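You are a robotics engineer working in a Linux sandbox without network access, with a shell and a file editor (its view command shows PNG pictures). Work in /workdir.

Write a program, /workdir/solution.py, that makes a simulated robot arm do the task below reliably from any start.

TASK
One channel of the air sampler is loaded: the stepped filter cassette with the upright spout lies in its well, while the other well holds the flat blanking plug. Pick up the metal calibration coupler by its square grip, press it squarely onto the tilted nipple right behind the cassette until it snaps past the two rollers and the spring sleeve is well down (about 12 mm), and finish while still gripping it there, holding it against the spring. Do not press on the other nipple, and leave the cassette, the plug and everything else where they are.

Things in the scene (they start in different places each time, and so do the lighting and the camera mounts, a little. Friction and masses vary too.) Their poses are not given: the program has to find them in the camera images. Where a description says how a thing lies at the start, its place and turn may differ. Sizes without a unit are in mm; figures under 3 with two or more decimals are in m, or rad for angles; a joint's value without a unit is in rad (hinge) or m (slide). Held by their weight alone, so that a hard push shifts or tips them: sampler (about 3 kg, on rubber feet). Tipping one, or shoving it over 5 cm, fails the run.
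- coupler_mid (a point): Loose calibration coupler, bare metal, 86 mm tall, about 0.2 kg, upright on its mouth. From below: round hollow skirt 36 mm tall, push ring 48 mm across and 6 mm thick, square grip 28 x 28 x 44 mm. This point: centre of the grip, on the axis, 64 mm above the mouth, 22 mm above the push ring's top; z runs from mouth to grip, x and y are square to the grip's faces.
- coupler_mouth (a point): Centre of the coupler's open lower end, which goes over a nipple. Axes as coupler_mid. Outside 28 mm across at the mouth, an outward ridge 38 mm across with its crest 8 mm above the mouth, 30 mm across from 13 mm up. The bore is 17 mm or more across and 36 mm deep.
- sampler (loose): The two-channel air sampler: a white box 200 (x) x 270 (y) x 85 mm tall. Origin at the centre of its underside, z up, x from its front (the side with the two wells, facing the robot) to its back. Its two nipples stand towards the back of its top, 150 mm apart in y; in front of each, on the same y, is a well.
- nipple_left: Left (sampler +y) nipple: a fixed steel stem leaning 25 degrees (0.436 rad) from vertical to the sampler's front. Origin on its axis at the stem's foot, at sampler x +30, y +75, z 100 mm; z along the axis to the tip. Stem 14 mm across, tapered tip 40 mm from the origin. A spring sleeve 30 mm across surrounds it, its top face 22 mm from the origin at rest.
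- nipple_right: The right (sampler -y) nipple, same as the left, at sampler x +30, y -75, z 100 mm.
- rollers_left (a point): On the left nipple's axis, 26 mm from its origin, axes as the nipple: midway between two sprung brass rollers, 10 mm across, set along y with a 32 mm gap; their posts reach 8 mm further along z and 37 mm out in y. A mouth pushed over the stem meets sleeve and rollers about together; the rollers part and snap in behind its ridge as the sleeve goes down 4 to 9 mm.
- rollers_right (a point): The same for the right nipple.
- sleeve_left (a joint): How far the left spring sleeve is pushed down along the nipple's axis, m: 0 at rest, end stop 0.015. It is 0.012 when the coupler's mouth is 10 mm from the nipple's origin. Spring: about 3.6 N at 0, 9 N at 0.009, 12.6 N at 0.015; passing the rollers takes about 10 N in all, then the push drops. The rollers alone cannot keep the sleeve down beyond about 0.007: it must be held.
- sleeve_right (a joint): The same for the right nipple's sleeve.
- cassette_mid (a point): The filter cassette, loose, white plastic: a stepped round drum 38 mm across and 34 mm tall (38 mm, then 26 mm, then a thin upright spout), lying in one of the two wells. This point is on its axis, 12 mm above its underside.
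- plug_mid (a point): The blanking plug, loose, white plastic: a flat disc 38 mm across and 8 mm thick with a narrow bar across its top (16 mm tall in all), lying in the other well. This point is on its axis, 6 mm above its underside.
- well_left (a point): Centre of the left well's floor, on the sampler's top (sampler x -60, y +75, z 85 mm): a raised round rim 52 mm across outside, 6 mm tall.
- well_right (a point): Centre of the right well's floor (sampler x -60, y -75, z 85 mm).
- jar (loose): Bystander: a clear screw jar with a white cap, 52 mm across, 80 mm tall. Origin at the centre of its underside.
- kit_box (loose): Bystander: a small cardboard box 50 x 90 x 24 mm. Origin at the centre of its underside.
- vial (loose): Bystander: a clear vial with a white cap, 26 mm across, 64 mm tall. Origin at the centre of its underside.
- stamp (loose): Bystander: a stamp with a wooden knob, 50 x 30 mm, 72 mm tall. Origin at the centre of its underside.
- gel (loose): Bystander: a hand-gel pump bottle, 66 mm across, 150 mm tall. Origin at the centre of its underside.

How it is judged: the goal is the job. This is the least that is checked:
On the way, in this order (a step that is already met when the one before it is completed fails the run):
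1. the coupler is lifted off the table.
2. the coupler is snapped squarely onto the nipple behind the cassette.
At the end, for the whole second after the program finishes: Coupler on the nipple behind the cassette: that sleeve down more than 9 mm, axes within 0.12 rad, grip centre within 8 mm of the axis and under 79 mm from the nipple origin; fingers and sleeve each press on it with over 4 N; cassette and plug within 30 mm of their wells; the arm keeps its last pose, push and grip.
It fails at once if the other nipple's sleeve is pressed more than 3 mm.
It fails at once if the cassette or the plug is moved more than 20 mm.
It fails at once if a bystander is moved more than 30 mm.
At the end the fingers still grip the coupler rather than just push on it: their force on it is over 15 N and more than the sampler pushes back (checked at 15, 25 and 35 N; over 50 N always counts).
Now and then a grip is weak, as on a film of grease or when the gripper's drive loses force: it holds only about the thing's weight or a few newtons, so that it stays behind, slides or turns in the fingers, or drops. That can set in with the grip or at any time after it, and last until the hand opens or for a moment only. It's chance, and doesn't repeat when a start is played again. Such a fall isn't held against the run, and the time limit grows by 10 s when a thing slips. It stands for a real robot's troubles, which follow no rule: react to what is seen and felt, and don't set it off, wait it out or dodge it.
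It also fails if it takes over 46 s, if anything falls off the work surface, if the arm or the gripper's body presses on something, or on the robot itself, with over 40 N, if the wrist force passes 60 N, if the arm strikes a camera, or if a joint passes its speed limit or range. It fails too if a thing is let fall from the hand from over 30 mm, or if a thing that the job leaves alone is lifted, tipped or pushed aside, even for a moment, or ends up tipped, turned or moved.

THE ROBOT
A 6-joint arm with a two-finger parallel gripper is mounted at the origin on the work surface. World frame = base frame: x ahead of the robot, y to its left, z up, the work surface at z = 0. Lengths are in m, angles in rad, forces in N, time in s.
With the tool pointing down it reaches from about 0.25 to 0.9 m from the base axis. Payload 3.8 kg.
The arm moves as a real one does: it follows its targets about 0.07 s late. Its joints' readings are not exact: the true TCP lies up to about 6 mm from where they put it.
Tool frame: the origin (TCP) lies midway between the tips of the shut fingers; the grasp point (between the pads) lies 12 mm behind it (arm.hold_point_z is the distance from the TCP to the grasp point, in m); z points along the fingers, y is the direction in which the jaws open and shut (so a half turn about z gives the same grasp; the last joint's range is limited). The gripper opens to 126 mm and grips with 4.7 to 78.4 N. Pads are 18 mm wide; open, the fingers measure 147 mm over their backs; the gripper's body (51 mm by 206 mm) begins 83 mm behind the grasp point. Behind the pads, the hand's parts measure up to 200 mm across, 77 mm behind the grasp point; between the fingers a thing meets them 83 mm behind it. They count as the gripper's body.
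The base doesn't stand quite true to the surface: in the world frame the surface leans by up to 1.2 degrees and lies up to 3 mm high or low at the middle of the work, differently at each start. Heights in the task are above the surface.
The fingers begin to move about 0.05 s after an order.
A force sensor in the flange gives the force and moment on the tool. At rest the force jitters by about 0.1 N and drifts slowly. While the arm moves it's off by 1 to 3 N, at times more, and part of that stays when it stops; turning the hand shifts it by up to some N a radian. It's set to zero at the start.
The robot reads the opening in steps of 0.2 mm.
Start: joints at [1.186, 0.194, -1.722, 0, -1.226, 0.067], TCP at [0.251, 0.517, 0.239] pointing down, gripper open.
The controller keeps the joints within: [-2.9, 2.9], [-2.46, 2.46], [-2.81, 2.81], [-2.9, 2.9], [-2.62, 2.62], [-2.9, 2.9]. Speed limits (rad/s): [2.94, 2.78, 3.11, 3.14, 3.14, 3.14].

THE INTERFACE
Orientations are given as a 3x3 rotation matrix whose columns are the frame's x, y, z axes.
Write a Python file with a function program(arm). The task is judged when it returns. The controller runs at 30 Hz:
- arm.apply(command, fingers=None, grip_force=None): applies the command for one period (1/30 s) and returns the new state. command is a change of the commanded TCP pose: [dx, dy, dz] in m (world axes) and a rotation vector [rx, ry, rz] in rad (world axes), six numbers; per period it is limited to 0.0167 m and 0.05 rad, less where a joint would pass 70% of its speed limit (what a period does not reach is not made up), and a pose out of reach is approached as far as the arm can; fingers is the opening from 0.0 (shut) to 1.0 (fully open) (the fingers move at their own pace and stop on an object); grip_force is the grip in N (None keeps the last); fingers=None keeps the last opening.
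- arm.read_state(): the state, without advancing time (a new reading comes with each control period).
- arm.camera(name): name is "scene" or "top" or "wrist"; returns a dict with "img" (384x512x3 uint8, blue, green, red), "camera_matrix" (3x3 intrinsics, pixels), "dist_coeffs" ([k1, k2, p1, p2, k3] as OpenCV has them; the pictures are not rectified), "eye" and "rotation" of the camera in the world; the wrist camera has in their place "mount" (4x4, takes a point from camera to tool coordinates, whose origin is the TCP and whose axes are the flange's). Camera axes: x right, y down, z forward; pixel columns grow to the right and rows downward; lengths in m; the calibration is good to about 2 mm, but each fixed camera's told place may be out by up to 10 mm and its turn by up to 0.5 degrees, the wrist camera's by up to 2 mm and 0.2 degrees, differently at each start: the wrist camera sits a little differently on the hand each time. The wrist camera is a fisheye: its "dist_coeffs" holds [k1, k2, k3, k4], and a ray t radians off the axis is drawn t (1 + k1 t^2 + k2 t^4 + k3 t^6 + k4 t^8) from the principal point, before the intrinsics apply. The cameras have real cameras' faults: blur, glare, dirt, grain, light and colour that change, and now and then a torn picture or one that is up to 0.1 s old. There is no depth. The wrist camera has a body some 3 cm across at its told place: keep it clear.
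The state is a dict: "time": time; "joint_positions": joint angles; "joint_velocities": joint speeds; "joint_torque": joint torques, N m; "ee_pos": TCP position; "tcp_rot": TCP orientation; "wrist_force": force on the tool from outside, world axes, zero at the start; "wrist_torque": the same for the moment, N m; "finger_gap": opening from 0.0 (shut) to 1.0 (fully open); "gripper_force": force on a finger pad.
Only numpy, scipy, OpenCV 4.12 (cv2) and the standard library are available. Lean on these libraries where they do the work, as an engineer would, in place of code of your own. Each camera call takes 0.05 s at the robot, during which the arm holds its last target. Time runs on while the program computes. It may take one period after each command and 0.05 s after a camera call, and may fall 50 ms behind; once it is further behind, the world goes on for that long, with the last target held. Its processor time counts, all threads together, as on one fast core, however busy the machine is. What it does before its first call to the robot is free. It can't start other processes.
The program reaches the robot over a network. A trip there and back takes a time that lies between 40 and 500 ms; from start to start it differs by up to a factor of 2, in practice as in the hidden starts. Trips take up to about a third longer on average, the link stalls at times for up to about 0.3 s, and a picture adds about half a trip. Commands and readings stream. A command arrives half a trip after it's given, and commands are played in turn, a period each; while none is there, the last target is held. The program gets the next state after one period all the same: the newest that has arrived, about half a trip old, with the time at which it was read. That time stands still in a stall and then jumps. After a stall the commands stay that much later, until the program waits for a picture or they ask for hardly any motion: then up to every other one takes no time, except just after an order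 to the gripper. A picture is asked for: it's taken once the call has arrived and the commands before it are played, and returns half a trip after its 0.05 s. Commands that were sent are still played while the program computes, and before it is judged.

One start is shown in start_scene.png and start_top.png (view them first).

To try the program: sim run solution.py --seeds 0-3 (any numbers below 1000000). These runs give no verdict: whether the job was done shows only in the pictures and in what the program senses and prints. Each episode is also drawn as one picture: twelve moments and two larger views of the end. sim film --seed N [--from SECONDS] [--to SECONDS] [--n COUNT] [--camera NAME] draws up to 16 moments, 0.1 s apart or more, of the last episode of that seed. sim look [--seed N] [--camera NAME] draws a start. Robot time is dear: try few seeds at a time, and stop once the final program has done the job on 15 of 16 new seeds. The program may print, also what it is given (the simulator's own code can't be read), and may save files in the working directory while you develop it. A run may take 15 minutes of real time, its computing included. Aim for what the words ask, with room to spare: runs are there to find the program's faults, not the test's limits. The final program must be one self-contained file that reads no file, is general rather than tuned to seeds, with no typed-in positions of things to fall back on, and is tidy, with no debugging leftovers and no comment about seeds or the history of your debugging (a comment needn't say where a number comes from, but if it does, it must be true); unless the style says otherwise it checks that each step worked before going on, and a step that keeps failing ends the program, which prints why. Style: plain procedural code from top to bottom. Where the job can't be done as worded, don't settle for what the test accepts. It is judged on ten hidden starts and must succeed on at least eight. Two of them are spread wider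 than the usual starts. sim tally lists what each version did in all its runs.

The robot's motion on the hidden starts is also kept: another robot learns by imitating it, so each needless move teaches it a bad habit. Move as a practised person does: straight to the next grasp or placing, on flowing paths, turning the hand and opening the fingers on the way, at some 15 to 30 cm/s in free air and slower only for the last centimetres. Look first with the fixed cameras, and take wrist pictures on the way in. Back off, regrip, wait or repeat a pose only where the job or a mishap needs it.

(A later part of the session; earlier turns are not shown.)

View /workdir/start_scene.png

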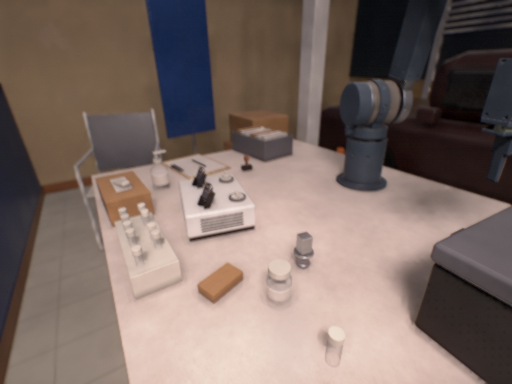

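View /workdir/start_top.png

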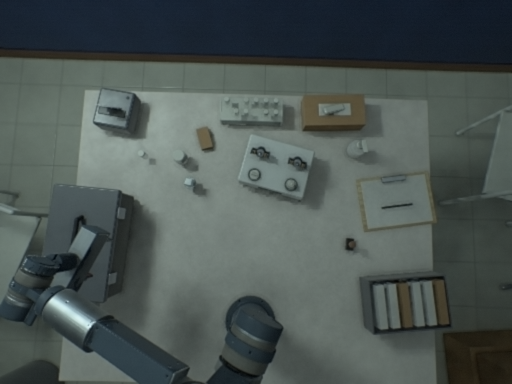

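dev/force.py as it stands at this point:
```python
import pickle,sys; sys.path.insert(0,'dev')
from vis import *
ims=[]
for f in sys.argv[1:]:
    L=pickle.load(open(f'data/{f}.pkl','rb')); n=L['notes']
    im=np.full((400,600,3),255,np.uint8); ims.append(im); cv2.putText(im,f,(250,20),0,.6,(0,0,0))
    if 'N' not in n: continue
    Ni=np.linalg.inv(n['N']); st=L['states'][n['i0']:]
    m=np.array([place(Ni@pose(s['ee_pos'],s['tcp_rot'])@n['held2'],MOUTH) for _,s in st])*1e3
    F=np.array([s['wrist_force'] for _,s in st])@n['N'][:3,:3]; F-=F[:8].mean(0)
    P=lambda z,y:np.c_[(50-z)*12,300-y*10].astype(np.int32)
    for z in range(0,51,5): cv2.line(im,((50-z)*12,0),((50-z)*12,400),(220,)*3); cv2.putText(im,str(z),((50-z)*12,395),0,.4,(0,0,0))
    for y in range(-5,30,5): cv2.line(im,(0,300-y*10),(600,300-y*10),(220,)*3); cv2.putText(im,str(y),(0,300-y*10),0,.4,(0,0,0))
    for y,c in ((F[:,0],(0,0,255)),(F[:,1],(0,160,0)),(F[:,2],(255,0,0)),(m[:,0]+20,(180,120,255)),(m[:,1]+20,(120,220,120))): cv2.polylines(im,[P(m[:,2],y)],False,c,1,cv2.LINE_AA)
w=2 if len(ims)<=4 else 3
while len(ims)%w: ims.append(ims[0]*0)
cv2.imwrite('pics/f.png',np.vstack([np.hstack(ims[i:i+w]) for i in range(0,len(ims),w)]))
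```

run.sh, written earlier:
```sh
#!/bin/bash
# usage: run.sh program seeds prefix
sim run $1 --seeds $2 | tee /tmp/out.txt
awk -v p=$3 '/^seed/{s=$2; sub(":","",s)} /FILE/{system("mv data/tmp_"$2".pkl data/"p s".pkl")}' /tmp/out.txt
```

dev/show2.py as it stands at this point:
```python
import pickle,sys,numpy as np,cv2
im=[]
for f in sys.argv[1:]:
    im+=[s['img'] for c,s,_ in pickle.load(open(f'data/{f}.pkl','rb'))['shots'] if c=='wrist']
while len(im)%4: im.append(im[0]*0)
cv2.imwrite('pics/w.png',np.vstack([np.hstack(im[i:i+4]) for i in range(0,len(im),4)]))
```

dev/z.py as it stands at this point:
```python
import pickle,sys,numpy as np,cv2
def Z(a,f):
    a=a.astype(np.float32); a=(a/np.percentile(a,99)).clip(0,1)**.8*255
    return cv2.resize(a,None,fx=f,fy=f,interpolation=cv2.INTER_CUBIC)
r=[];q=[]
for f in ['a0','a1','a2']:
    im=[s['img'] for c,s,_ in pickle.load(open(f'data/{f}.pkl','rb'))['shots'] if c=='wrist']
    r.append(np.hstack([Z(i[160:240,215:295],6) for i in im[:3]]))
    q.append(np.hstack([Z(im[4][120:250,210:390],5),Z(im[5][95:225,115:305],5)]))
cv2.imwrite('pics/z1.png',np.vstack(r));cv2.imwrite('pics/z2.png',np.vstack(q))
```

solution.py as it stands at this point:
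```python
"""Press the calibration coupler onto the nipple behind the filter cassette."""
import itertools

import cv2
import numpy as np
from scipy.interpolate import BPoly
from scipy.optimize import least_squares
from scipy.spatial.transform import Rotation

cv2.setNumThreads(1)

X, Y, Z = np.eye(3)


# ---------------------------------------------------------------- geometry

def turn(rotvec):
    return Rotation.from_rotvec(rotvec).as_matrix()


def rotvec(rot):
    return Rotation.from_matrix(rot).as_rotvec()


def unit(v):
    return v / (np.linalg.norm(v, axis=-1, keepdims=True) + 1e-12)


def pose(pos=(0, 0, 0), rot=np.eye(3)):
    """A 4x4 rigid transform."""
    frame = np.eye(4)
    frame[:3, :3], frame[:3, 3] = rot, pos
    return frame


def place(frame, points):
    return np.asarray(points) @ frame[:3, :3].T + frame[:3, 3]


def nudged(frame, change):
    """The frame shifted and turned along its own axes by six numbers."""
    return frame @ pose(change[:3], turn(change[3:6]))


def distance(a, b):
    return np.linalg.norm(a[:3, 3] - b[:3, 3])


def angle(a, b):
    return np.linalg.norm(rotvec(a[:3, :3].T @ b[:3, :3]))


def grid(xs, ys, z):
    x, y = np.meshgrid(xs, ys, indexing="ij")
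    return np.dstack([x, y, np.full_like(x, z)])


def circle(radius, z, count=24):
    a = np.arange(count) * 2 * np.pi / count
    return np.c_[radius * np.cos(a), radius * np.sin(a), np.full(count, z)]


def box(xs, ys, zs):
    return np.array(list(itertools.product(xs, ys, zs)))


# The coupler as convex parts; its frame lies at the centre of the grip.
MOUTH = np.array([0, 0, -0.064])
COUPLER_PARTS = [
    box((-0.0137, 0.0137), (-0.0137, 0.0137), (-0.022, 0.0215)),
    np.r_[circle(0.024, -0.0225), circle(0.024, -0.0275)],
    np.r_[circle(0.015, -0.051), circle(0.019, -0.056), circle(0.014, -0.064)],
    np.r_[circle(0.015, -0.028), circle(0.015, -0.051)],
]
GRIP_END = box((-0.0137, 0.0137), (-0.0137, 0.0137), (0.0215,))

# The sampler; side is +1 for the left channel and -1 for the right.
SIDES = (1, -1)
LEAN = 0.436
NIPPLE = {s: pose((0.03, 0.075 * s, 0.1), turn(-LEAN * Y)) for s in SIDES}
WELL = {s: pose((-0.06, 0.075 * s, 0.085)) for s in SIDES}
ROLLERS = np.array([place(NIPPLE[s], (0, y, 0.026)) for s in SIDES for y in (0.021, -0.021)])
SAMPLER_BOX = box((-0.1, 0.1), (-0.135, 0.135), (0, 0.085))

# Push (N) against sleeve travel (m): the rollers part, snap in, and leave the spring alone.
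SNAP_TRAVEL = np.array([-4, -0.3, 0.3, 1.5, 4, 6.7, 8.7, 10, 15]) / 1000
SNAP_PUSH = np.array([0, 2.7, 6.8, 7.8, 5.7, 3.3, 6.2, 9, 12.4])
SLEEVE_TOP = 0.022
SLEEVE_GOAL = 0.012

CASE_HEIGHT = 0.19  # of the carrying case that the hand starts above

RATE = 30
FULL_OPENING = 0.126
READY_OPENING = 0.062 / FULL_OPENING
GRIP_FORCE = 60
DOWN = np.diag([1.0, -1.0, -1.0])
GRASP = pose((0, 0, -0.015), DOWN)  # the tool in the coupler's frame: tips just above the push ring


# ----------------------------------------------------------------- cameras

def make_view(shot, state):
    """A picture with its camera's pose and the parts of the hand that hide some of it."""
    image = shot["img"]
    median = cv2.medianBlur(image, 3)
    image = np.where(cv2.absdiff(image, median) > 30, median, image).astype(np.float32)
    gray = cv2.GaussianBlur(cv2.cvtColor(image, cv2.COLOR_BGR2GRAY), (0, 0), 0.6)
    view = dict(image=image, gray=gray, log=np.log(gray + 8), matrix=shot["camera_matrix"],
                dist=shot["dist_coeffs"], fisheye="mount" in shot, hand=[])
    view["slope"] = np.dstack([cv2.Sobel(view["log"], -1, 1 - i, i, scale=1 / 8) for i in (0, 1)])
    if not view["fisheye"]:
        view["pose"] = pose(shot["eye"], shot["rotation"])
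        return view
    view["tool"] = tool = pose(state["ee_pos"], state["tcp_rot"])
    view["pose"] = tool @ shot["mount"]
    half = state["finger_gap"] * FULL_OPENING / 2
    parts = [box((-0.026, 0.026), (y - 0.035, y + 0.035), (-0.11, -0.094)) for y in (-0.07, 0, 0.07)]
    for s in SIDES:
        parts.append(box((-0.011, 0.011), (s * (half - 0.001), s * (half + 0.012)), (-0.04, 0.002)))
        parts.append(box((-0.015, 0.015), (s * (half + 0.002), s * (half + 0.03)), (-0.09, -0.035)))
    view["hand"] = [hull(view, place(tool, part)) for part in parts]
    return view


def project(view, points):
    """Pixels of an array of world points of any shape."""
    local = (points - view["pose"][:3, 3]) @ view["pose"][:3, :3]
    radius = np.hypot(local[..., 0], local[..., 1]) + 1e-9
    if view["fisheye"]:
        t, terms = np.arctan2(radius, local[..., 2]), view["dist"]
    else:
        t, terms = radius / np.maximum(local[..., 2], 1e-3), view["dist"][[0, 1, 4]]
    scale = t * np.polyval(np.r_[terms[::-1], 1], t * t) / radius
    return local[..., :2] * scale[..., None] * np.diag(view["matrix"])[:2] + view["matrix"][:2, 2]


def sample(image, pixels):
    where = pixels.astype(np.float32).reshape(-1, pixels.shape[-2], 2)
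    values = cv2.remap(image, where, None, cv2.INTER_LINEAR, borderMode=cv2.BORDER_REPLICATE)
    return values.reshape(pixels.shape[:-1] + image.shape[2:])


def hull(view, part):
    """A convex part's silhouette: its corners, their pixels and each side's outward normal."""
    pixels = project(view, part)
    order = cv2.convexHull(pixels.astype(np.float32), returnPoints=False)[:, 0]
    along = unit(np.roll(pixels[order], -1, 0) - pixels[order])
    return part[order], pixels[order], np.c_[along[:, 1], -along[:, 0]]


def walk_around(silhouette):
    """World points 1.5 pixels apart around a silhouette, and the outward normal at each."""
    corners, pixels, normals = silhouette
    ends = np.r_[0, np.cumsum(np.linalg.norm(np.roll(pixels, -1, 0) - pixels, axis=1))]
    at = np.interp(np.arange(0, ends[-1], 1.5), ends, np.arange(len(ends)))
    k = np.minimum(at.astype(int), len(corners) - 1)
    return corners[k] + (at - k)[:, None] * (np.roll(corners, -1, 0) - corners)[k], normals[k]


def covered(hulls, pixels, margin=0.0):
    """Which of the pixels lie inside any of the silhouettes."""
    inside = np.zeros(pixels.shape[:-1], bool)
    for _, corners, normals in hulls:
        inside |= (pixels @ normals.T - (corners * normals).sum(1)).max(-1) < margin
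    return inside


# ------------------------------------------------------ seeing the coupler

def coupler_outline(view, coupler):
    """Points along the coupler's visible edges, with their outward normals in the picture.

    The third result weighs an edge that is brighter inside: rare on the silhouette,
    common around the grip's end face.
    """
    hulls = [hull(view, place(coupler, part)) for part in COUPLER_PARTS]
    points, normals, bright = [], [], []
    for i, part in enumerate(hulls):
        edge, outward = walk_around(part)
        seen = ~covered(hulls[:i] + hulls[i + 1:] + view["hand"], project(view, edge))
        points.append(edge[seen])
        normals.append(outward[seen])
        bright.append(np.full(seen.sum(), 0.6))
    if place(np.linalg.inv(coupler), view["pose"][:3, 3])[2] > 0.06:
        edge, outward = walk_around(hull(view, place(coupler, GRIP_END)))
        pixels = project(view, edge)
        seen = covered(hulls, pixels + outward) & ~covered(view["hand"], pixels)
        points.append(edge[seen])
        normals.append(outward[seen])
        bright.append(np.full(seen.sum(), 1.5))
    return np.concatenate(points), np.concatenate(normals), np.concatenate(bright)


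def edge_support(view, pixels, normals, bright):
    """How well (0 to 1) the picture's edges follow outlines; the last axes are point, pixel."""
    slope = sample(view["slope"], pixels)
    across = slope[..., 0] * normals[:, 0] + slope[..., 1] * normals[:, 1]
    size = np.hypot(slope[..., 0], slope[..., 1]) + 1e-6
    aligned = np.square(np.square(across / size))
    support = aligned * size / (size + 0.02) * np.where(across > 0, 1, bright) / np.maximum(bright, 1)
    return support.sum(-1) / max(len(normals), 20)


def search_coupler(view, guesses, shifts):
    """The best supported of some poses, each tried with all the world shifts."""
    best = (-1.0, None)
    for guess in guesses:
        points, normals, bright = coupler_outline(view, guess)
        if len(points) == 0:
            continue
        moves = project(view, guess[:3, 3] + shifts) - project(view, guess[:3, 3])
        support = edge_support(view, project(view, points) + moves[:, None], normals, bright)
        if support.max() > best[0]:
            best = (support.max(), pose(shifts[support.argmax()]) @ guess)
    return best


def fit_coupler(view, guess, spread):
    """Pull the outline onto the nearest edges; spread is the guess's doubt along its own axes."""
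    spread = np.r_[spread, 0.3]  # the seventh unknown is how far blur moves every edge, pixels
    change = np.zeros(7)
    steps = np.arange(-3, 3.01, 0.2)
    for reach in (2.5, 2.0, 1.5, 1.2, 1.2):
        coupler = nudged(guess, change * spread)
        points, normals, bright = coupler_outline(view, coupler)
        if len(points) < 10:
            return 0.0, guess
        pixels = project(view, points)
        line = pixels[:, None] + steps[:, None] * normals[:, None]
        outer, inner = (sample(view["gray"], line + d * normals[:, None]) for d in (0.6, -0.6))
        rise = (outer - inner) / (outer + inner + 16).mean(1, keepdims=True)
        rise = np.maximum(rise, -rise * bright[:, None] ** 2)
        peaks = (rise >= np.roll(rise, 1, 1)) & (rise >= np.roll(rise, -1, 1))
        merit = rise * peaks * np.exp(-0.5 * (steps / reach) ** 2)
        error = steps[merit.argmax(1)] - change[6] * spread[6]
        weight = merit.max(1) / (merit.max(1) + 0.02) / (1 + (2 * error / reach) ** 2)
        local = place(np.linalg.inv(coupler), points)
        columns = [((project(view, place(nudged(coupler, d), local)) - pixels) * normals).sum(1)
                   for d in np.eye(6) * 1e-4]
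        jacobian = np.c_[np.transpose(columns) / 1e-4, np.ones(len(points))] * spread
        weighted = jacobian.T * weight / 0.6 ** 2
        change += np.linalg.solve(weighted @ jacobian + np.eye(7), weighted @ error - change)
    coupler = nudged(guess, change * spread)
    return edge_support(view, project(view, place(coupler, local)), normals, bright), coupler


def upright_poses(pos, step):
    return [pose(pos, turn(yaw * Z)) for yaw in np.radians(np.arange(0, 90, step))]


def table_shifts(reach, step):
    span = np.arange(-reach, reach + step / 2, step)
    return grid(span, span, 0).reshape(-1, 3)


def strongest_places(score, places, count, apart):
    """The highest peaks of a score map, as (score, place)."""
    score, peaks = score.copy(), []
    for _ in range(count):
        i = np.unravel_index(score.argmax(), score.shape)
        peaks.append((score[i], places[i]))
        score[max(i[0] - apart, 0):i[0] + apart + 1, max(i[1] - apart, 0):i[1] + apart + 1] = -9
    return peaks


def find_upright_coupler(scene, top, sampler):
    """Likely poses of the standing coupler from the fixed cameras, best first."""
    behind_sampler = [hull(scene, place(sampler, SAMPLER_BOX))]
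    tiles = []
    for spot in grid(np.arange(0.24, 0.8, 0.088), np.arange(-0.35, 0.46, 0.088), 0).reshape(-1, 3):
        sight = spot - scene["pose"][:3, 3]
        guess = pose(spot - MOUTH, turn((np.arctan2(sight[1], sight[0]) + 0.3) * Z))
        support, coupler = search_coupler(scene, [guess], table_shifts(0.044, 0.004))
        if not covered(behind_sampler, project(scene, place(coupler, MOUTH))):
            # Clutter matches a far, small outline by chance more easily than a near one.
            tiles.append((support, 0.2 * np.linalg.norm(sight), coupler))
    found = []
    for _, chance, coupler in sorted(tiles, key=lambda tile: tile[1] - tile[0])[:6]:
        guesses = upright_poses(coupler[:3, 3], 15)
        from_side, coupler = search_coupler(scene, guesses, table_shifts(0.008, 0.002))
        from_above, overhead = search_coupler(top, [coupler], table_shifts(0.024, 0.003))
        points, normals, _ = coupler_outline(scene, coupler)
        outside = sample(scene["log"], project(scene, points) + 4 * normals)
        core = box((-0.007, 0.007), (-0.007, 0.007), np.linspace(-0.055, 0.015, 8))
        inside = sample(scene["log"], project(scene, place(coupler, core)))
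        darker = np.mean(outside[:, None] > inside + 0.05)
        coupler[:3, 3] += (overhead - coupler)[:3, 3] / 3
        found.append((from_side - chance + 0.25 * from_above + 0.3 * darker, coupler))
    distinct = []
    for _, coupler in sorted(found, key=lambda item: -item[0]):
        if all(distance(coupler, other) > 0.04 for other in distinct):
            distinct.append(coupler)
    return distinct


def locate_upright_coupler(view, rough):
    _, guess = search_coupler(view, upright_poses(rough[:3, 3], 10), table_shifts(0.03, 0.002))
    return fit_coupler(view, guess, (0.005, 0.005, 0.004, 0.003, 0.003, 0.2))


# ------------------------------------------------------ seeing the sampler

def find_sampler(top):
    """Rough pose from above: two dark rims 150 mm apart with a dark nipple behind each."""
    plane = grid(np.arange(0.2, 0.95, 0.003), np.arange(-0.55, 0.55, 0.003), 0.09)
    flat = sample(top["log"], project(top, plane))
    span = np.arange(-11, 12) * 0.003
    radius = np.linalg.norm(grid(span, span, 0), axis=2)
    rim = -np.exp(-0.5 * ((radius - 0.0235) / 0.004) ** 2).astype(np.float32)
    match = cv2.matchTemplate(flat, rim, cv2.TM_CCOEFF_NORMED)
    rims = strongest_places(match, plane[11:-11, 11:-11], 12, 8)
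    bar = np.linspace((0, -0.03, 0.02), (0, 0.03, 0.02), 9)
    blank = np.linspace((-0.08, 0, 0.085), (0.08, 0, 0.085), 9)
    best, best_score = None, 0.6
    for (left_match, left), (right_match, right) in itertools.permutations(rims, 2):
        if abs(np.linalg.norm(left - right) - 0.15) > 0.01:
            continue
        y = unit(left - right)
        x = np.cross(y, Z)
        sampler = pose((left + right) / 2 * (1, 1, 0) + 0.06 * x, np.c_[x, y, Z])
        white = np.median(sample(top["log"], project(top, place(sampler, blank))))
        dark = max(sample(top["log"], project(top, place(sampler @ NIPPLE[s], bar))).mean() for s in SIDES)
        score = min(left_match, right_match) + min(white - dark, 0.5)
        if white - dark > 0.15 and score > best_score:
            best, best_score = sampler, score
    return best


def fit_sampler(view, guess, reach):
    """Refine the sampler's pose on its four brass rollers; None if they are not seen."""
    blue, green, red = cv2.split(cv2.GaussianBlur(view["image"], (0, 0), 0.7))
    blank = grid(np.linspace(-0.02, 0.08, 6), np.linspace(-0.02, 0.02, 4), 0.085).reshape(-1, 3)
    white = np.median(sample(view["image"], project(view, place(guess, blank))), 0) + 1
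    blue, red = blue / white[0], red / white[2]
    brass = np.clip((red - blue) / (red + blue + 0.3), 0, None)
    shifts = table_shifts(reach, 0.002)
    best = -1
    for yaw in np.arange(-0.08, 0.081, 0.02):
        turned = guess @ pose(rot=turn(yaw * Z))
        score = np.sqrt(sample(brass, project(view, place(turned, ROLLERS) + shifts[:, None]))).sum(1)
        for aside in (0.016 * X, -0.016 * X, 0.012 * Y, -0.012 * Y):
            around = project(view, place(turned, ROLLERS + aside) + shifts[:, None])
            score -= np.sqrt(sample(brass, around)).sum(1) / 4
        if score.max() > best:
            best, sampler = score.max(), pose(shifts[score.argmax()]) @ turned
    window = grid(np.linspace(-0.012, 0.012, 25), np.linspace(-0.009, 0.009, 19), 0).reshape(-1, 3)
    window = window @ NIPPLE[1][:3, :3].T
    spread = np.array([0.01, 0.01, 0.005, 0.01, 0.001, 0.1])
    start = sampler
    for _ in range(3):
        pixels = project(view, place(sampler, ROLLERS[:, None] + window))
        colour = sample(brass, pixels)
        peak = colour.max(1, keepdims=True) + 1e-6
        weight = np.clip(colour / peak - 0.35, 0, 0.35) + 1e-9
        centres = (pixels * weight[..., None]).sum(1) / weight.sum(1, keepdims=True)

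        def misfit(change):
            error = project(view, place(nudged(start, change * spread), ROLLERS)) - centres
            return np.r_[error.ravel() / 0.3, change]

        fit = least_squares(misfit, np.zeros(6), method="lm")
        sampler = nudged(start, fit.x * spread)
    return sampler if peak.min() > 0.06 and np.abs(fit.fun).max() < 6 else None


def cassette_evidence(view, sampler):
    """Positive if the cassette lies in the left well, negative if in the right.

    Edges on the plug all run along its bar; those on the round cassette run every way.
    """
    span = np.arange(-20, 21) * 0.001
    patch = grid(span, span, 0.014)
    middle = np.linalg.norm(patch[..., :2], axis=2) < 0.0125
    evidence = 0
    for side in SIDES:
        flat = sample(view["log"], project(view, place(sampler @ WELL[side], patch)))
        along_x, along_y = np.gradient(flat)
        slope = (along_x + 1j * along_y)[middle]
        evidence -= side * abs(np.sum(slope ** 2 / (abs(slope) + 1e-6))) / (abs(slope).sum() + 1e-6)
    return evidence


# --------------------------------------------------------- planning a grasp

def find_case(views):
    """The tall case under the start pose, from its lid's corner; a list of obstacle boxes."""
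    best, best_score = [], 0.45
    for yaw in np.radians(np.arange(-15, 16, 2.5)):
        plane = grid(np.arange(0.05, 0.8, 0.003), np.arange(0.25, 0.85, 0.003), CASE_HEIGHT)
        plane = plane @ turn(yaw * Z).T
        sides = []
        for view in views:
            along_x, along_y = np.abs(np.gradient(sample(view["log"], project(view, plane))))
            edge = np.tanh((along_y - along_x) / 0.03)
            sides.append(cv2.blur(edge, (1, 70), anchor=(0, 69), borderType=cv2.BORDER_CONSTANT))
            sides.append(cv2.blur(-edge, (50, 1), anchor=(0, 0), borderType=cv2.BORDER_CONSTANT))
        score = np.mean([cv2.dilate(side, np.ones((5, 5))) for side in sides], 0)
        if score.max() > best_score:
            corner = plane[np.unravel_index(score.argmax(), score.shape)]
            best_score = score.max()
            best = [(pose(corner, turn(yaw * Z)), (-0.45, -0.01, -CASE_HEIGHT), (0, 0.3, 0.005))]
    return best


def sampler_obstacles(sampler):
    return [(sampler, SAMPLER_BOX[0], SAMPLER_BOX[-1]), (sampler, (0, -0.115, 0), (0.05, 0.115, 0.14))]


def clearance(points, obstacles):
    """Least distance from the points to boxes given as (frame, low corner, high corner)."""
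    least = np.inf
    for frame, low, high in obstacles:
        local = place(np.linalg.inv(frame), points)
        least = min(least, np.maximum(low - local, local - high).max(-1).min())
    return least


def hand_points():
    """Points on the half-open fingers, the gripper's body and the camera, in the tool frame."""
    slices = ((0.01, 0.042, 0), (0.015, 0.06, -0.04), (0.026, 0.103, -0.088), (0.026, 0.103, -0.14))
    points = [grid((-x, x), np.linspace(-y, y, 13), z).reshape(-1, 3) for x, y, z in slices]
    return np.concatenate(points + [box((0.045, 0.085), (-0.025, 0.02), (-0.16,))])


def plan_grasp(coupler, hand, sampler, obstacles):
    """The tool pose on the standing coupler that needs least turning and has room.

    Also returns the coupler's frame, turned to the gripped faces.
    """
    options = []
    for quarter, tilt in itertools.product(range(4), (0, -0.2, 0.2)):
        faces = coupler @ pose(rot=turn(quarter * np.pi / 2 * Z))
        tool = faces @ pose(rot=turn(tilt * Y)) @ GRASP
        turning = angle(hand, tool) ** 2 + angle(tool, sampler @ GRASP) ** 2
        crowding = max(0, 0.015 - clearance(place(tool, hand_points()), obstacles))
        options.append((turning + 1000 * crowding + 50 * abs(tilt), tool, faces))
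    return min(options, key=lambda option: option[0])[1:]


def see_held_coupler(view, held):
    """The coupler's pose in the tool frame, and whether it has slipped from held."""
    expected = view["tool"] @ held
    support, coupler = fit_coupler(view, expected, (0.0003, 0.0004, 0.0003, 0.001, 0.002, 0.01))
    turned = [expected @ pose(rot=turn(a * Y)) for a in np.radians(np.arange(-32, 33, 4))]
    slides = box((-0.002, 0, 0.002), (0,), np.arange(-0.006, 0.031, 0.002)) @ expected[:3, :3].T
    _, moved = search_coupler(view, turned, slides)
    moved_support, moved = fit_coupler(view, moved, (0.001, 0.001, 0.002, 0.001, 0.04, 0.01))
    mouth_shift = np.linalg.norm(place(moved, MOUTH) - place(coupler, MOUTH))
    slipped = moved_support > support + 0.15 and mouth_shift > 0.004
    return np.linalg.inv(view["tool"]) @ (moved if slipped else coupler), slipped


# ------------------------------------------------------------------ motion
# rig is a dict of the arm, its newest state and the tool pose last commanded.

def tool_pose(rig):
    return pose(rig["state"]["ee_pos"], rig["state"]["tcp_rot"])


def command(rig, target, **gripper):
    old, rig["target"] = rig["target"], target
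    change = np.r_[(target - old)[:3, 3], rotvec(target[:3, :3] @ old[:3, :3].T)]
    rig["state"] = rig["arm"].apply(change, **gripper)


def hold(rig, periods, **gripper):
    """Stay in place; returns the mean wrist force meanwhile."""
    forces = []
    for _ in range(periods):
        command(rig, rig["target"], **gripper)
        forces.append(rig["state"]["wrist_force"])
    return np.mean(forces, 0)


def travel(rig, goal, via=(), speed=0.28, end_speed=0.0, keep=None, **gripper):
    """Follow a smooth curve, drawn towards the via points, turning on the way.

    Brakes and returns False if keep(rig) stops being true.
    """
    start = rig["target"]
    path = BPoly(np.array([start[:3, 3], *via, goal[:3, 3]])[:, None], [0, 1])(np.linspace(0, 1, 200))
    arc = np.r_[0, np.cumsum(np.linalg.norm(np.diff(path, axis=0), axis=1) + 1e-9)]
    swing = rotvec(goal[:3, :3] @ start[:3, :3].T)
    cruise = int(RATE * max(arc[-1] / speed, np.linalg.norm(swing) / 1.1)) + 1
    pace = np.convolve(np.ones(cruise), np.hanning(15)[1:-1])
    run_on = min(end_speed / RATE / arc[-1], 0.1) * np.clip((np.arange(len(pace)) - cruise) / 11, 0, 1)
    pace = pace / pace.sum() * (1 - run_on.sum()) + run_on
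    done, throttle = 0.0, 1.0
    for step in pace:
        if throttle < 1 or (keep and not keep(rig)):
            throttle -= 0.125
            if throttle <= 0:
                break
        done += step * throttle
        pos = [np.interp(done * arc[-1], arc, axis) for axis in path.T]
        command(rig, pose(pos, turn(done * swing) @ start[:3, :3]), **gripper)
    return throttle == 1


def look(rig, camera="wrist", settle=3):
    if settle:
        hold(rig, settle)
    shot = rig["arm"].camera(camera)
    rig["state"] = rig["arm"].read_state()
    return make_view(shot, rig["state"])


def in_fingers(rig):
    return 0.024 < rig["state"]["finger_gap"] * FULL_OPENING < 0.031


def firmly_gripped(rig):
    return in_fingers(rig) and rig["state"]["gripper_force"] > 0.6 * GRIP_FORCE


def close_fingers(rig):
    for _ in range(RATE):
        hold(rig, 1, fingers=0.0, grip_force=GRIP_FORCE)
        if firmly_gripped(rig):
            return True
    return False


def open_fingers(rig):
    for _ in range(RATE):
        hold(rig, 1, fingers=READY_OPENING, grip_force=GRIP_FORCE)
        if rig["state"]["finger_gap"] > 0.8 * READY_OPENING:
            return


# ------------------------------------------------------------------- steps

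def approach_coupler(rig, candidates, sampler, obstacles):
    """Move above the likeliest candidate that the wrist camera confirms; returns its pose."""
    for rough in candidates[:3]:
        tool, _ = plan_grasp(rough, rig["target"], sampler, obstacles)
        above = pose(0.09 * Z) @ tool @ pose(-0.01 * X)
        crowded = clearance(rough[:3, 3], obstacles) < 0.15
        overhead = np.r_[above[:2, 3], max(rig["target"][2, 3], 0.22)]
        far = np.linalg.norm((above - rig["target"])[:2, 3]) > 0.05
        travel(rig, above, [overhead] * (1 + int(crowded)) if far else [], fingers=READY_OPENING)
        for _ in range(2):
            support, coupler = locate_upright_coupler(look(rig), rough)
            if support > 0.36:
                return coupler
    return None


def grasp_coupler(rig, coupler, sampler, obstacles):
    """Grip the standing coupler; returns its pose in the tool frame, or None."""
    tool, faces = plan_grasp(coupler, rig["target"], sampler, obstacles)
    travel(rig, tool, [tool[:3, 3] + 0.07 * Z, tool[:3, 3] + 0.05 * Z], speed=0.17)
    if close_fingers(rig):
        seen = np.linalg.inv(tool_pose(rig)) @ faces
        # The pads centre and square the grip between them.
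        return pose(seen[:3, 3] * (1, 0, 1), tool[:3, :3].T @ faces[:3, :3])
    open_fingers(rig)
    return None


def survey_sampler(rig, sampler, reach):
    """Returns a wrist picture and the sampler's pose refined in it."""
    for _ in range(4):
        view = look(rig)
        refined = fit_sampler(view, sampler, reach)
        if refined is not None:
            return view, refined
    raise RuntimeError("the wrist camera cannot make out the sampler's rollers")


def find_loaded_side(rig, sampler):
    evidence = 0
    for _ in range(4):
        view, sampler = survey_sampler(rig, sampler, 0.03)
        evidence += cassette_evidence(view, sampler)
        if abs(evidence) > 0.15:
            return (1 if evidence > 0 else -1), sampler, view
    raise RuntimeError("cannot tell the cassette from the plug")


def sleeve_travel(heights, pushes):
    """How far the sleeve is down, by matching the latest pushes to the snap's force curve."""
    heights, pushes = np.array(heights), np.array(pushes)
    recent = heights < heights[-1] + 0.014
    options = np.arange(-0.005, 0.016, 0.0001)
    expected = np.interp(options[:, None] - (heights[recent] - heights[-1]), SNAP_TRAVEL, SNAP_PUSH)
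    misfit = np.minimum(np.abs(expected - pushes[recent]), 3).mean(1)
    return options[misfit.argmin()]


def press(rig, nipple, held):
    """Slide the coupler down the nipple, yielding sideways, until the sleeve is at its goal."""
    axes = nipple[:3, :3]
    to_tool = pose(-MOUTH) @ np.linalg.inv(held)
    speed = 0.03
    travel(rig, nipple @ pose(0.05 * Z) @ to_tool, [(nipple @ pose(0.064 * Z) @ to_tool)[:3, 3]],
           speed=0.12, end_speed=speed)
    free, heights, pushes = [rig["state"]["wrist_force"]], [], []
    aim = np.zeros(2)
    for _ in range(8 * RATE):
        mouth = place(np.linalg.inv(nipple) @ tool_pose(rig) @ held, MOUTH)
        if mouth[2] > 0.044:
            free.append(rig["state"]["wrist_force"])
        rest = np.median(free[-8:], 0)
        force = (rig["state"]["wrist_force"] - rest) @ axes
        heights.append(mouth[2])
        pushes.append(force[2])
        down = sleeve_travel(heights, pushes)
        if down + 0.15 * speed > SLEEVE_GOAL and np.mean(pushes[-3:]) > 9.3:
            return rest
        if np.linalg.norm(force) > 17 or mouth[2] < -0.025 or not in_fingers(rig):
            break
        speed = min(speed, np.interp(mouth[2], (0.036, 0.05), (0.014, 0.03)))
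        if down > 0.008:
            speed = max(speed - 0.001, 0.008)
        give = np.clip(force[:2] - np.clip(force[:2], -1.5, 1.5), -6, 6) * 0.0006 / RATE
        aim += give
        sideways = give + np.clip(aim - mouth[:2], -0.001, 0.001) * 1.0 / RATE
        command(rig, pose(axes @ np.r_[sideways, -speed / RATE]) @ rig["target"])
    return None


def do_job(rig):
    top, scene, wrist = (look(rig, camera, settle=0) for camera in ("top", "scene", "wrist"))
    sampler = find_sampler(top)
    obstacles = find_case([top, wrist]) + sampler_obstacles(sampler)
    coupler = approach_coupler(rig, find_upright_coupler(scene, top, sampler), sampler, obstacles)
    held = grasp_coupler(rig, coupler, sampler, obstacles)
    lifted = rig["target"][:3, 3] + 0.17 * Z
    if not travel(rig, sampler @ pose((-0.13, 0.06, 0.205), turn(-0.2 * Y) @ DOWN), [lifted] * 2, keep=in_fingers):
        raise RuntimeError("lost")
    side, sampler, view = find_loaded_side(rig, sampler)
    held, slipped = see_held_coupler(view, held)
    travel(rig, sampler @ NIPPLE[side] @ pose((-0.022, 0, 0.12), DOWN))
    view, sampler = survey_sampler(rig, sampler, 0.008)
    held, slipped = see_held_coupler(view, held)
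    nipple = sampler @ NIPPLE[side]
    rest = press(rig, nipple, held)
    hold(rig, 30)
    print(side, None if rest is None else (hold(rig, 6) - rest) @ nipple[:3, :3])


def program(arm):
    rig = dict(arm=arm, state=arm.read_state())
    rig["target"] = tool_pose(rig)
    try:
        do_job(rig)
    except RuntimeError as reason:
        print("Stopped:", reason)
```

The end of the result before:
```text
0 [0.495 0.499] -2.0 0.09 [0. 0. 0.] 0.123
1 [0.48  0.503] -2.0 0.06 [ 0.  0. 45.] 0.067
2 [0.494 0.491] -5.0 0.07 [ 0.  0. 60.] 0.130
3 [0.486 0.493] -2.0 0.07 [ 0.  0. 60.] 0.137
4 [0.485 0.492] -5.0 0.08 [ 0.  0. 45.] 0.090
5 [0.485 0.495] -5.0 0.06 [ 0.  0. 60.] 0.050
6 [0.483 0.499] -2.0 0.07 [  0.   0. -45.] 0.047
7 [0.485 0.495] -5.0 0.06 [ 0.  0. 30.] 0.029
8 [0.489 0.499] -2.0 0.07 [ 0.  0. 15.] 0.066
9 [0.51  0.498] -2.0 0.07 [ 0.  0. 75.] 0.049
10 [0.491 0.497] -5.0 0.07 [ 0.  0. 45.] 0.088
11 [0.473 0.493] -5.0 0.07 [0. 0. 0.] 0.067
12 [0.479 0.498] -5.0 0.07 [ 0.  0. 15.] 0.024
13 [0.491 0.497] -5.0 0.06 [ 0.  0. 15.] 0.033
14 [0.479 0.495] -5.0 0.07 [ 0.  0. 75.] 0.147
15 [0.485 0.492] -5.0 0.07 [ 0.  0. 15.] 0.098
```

```bash
cd /workdir; sed -i 's/(0, 0.3, 0.005))\]/(0.008, 0.3, 0.005))]/' solution.py; cat solution.py dev/wrap.py > dev/p3.py; dev/run.sh dev/p3.py 4-9 c | grep -v drawn; python3 dev/force.py c4 c5 c6 c7 c8 c9
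```

View /workdir/pics/f.png

```text
seed 4: ran (15.5 s, 0.52 s of it while the program computed)
  peaks (forces smoothed over 0.04 s; joint_speed as a share of its limit): {'wrist_N': 9.75, 'joint_speed': 0.7}
  printed:
    2.4 locate_upright_coupler (0.407, <[446.7 313.7  63.9] [ 0.1 -0.  47.3]>)
    4.0 grasp_coupler <[ -0.6  -0.  -15.2] [0. 0. 0.]>
    5.8 fit_sampler <[564.4 -35.8  -3.4] [ -0.2   0.  -14.3]>
    5.8 cassette_evidence -0.829
    5.8 see_held_coupler (<[ -0.5  -0.4 -15.1] [ 0.  -0.1  0. ]>, False)
    7.3 fit_sampler <[565.1 -32.6  -4.6] [ -0.2   0.  -14.3]>
    7.3 see_held_coupler (<[ -4.5  -0.4 -42.7] [  0.  -31.4  -0.1]>, True)
    12.9 press [-0.25  3.59 -4.09]
    -1 [ 0.73 -1.91 11.85]
    FILE 344190393
seed 5: ran (14.19 s, 0.54 s of it while the program computed)
  peaks (forces smoothed over 0.04 s; joint_speed as a share of its limit): {'wrist_N': 45.03, 'joint_speed': 0.7}
  printed:
    3.2 locate_upright_coupler (0.563, <[548.2 229.4  61. ] [ 0.   0.1 70. ]>)
    4.7 grasp_coupler <[ -0.2   0.  -15.5] [0. 0. 0.]>
    6.5 fit_sampler <[517.9  -1.6  -6.5] [-0.  0. -8.]>
    6.5 cassette_evidence 0.643
    6.5 see_held_coupler (<[-1.3 -0.2 -9.8] [ -0.  -29.2   0.1]>, True)
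    7.6 fit_sampler <[518.3   1.8  -7.2] [-0.   0.  -7.8]>
    7.6 see_held_coupler (<[-1.2 -0.1 -9.7] [ -0.1 -29.2   0.3]>, False)
    11.6 press [-1.32  0.03 -1.78]
    1 [-4.33 -2.08 45.62]
    FILE 337500712
seed 6: ran (16.46 s, 0.52 s of it while the program computed)
  peaks (forces smoothed over 0.04 s; joint_speed as a share of its limit): {'wrist_N': 10.64, 'joint_speed': 0.7}
  printed:
    2.9 locate_upright_coupler (0.418, <[542.8 427.9  61.4] [ 0.  -0.  46.2]>)
    4.6 grasp_coupler <[  0.3  -0.  -15.5] [0. 0. 0.]>
    7.2 fit_sampler <[647.5 -82.5  -4.7] [ 0.  -0.  -4.8]>
    7.2 cassette_evidence 0.534
    7.2 see_held_coupler (<[  0.1   0.4 -15.7] [-0.   0.1  0.1]>, False)
    8.2 fit_sampler <[647.5 -81.9  -3.9] [ 0.4 -0.  -4.2]>
    8.2 see_held_coupler (<[ -2.5   0.3 -41.6] [ -0.  -31.9   0.1]>, True)
    13.9 press [ 1.47 -3.22  0.92]
    1 [-1.96 -1.53 11.88]
    FILE 383353257
seed 7: ran (15.66 s, 0.5 s of it while the program computed)
  peaks (forces smoothed over 0.04 s; joint_speed as a share of its limit): {'wrist_N': 27.96, 'joint_speed': 0.69}
  printed:
    2.5 locate_upright_coupler (0.472, <[467.1 353.9  63.2] [-0.  -0.  34.2]>)
    4.2 grasp_coupler <[  0.    0.  -15.1] [0. 0. 0.]>
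    6.3 fit_sampler <[573.8 -41.   -3.2] [ 0.2 -0.  -9.9]>
    6.3 cassette_evidence -0.741
    6.3 see_held_coupler (<[  0.1   0.3 -15.3] [-0.   0.1  0.2]>, False)
    7.6 fit_sampler <[573.9 -38.1  -2.7] [ 0.5 -0.  -9.5]>
    7.6 see_held_coupler (<[ -2.1  -0.5 -44.8] [ -0.  -31.3   0.4]>, True)
    13.1 press [-1.92 -2.08 -0.71]
    -1 [-5.8  -0.13 27.55]
    FILE 307044199
seed 8: ran (13.27 s, 0.47 s of it while the program computed)
  peaks (forces smoothed over 0.04 s; joint_speed as a share of its limit): {'wrist_N': 12.72, 'joint_speed': 0.35}
  printed:
    2.2 locate_upright_coupler (0.475, <[312.2 321.9  62.9] [-0.1  0.  12.6]>)
    4.0 grasp_coupler <[ -0.1   0.  -15. ] [0. 0. 0.]>
    6.1 fit_sampler <[503.5 -21.7  -4.9] [-0.1 -0.   9.4]>
    6.1 cassette_evidence 0.870
    6.1 see_held_coupler (<[  0.2   0.  -14.8] [-0.  -0.   0.1]>, False)
    7.2 fit_sampler <[503.5 -21.7  -4.5] [-0.1 -0.   9.4]>
    7.2 see_held_coupler (<[  1.8   0.1 -11.1] [ -0.  -19.6   0.3]>, True)
    10.7 press [-2.18  3.68 -5.72]
    1 [ 8.85 -0.   12.48]
    FILE 369136107
seed 9: ran (15.09 s, 0.48 s of it while the program computed)
  peaks (forces smoothed over 0.04 s; joint_speed as a share of its limit): {'wrist_N': 35.4, 'joint_speed': 0.7}
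  printed:
    2.7 locate_upright_coupler (0.569, <[548.7 342.1  57.5] [ 0.   0.2 71.3]>)
    4.3 grasp_coupler <[ -0.3   0.  -15.3] [0. 0. 0.]>
    6.5 fit_sampler <[653.3 -44.   -6.5] [-0.  -0.   9.4]>
    6.5 cassette_evidence 0.575
    6.5 see_held_coupler (<[-1.3 -0.4 -9.6] [ -0.  -28.4   0.1]>, True)
    7.5 fit_sampler <[653.4 -42.1  -7.8] [-0.1 -0.   9.4]>
    7.5 see_held_coupler (<[-1.3 -0.5 -9.6] [ -0.1 -28.4   0.2]>, False)
    12.4 press [-2.   -1.66 -3.15]
    1 [-6.37  0.83 37.91]
    FILE 359839701
6 run
```

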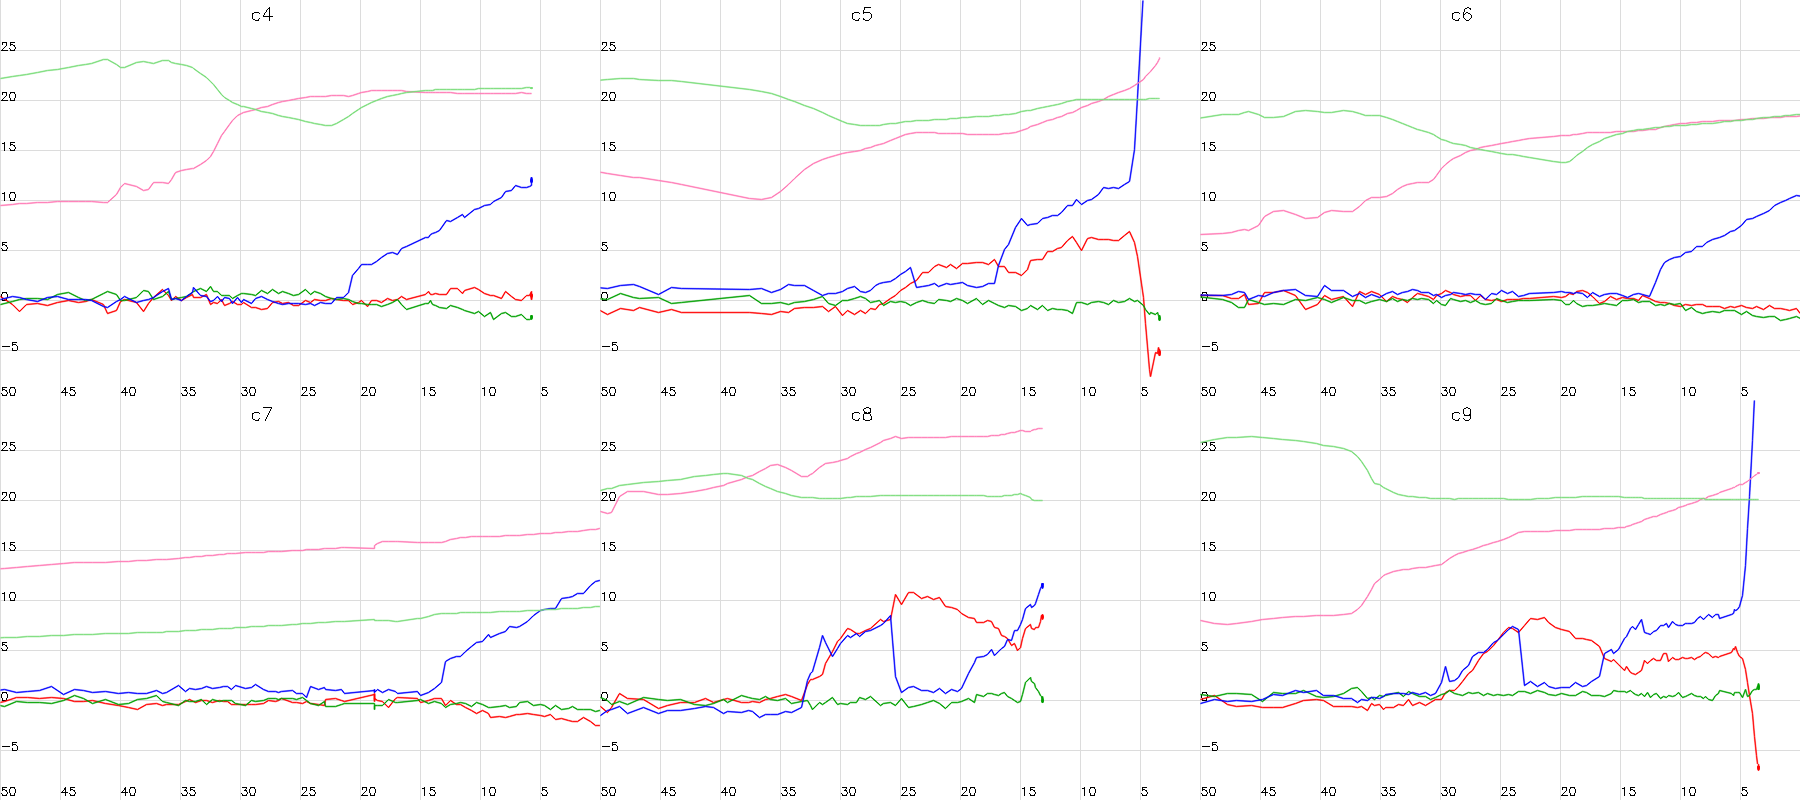

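```bash
cd /workdir; cat > dev/t6.py <<'E'
import pickle,sys; sys.path.insert(0,'.')
from solution import *
np.set_printoptions(precision=2,suppress=True,linewidth=220)
ims=[]
for f in ['b0','b1','b2','b3','c4','c5','c6','c7','c8','c9']:
    L=pickle.load(open(f'data/{f}.pkl','rb'))
    held=L['notes']['held'] if f[0]=='b' else [c[3] for c in L['calls'] if c[0]=='grasp_coupler'][0]
    k=3 if f[0]=='b' else 4
    for _,sh,s in L['shots'][k:k+2]:
        v=make_view(sh,s); out=[]
        for d in np.arange(-.016,.034,.002):
            p,n,b=coupler_outline(v,v['tool']@held@pose(-d*Z)); m=b<1
            out.append(edge_support(v,project(v,p[m]),n[m],b[m]))
        print(f,(np.array(out)*100).astype(int),-16+2*np.argmax(out),s['joint_positions'][4].round(2))
        a=v['image'][165:255,215:305]; ims.append(cv2.resize(((a/np.percentile(a,99)).clip(0,1)**.7*255).astype(np.uint8),None,fx=4,fy=4,interpolation=cv2.INTER_CUBIC))
cv2.imwrite('pics/z1.png',np.vstack([np.hstack(ims[i:i+4]) for i in range(0,20,4)]))
E
python3 dev/t6.py
```

View /workdir/pics/z1.png

```text
b0 [67 70 71 70 69 68 65 62 57 53 47 41 34 29 26 22 21 19 17 17 16 15 16 13 15] -12 -0.92
b0 [53 54 54 52 50 48 43 38 35 37 34 33 32 28 27 27 25 24 22 23 22 20 21 19 18] -14 -0.61
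b1 [28 24 20 19 17 19 20 24 25 28 27 27 31 30 30 30 28 27 25 24 22 20 19 19 14] 8 -0.97
b1 [49 49 51 54 56 58 60 60 57 56 52 50 44 40 31 33 32 31 31 31 29 29 29 30 25] -4 -0.76
b2 [74 77 78 79 78 78 77 76 75 72 72 67 62 56 48 40 32 25 21 19 17 13 13 13 11] -10 -0.93
b2 [57 58 58 58 57 57 54 54 51 47 44 40 37 34 35 36 35 32 32 29 28 26 25 23 23] -14 -0.61
b3 [38 35 33 36 40 43 48 48 48 50 50 51 49 50 47 46 41 40 38 34 32 31 29 27 26] 6 -0.97
b3 [54 56 56 56 56 54 54 50 49 45 45 42 41 38 36 33 31 30 31 29 28 27 25 25 23] -12 -0.75
c4 [38 48 61 69 73 76 77 77 76 74 71 66 60 50 44 36 33 33 33 33 32 32 32 30 30] -2 -0.96
c4 [50 50 51 52 51 53 50 49 45 44 40 39 38 35 32 29 25 25 22 21 19 20 19 21 21] -6 -0.63
c5 [37 37 40 42 44 46 47 47 42 48 51 53 52 51 48 47 46 45 43 42 41 40 40 38 39] 6 -0.98
c5 [37 37 38 42 44 46 47 47 43 41 40 38 34 29 25 19 17 15 12 14 13 15 17 16 16] -4 -0.67
c6 [42 46 52 57 65 68 73 75 76 76 77 75 71 66 62 58 55 52 49 45 44 41 38 37 34] 4 -0.92
c6 [29 31 33 32 34 33 34 33 34 33 35 36 37 37 35 34 31 31 27 25 25 25 23 24 20] 8 -0.61
c7 [50 50 50 51 55 57 62 65 69 72 74 78 78 79 79 79 78 77 76 73 69 63 55 50 48] 12 -0.94
c7 [53 49 45 42 44 45 49 50 51 52 55 55 57 57 55 55 54 51 48 46 45 43 42 40 38] 10 -0.62
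c8 [45 44 41 41 46 51 52 51 50 49 49 49 48 47 43 40 33 32 30 29 27 26 25 25 24] -4 -1.0
c8 [54 56 54 53 50 49 45 42 38 33 30 28 26 23 20 18 18 18 18 18 17 17 16 17 16] -14 -0.67
c9 [26 24 22 23 26 28 29 33 32 29 28 27 26 24 24 21 21 21 21 19 19 19 17 16 15] -2 -0.93
c9 [42 43 43 44 44 44 44 41 40 34 30 27 24 19 16 13 11 10 10  9  9  9  9  9 10] -6 -0.61
```

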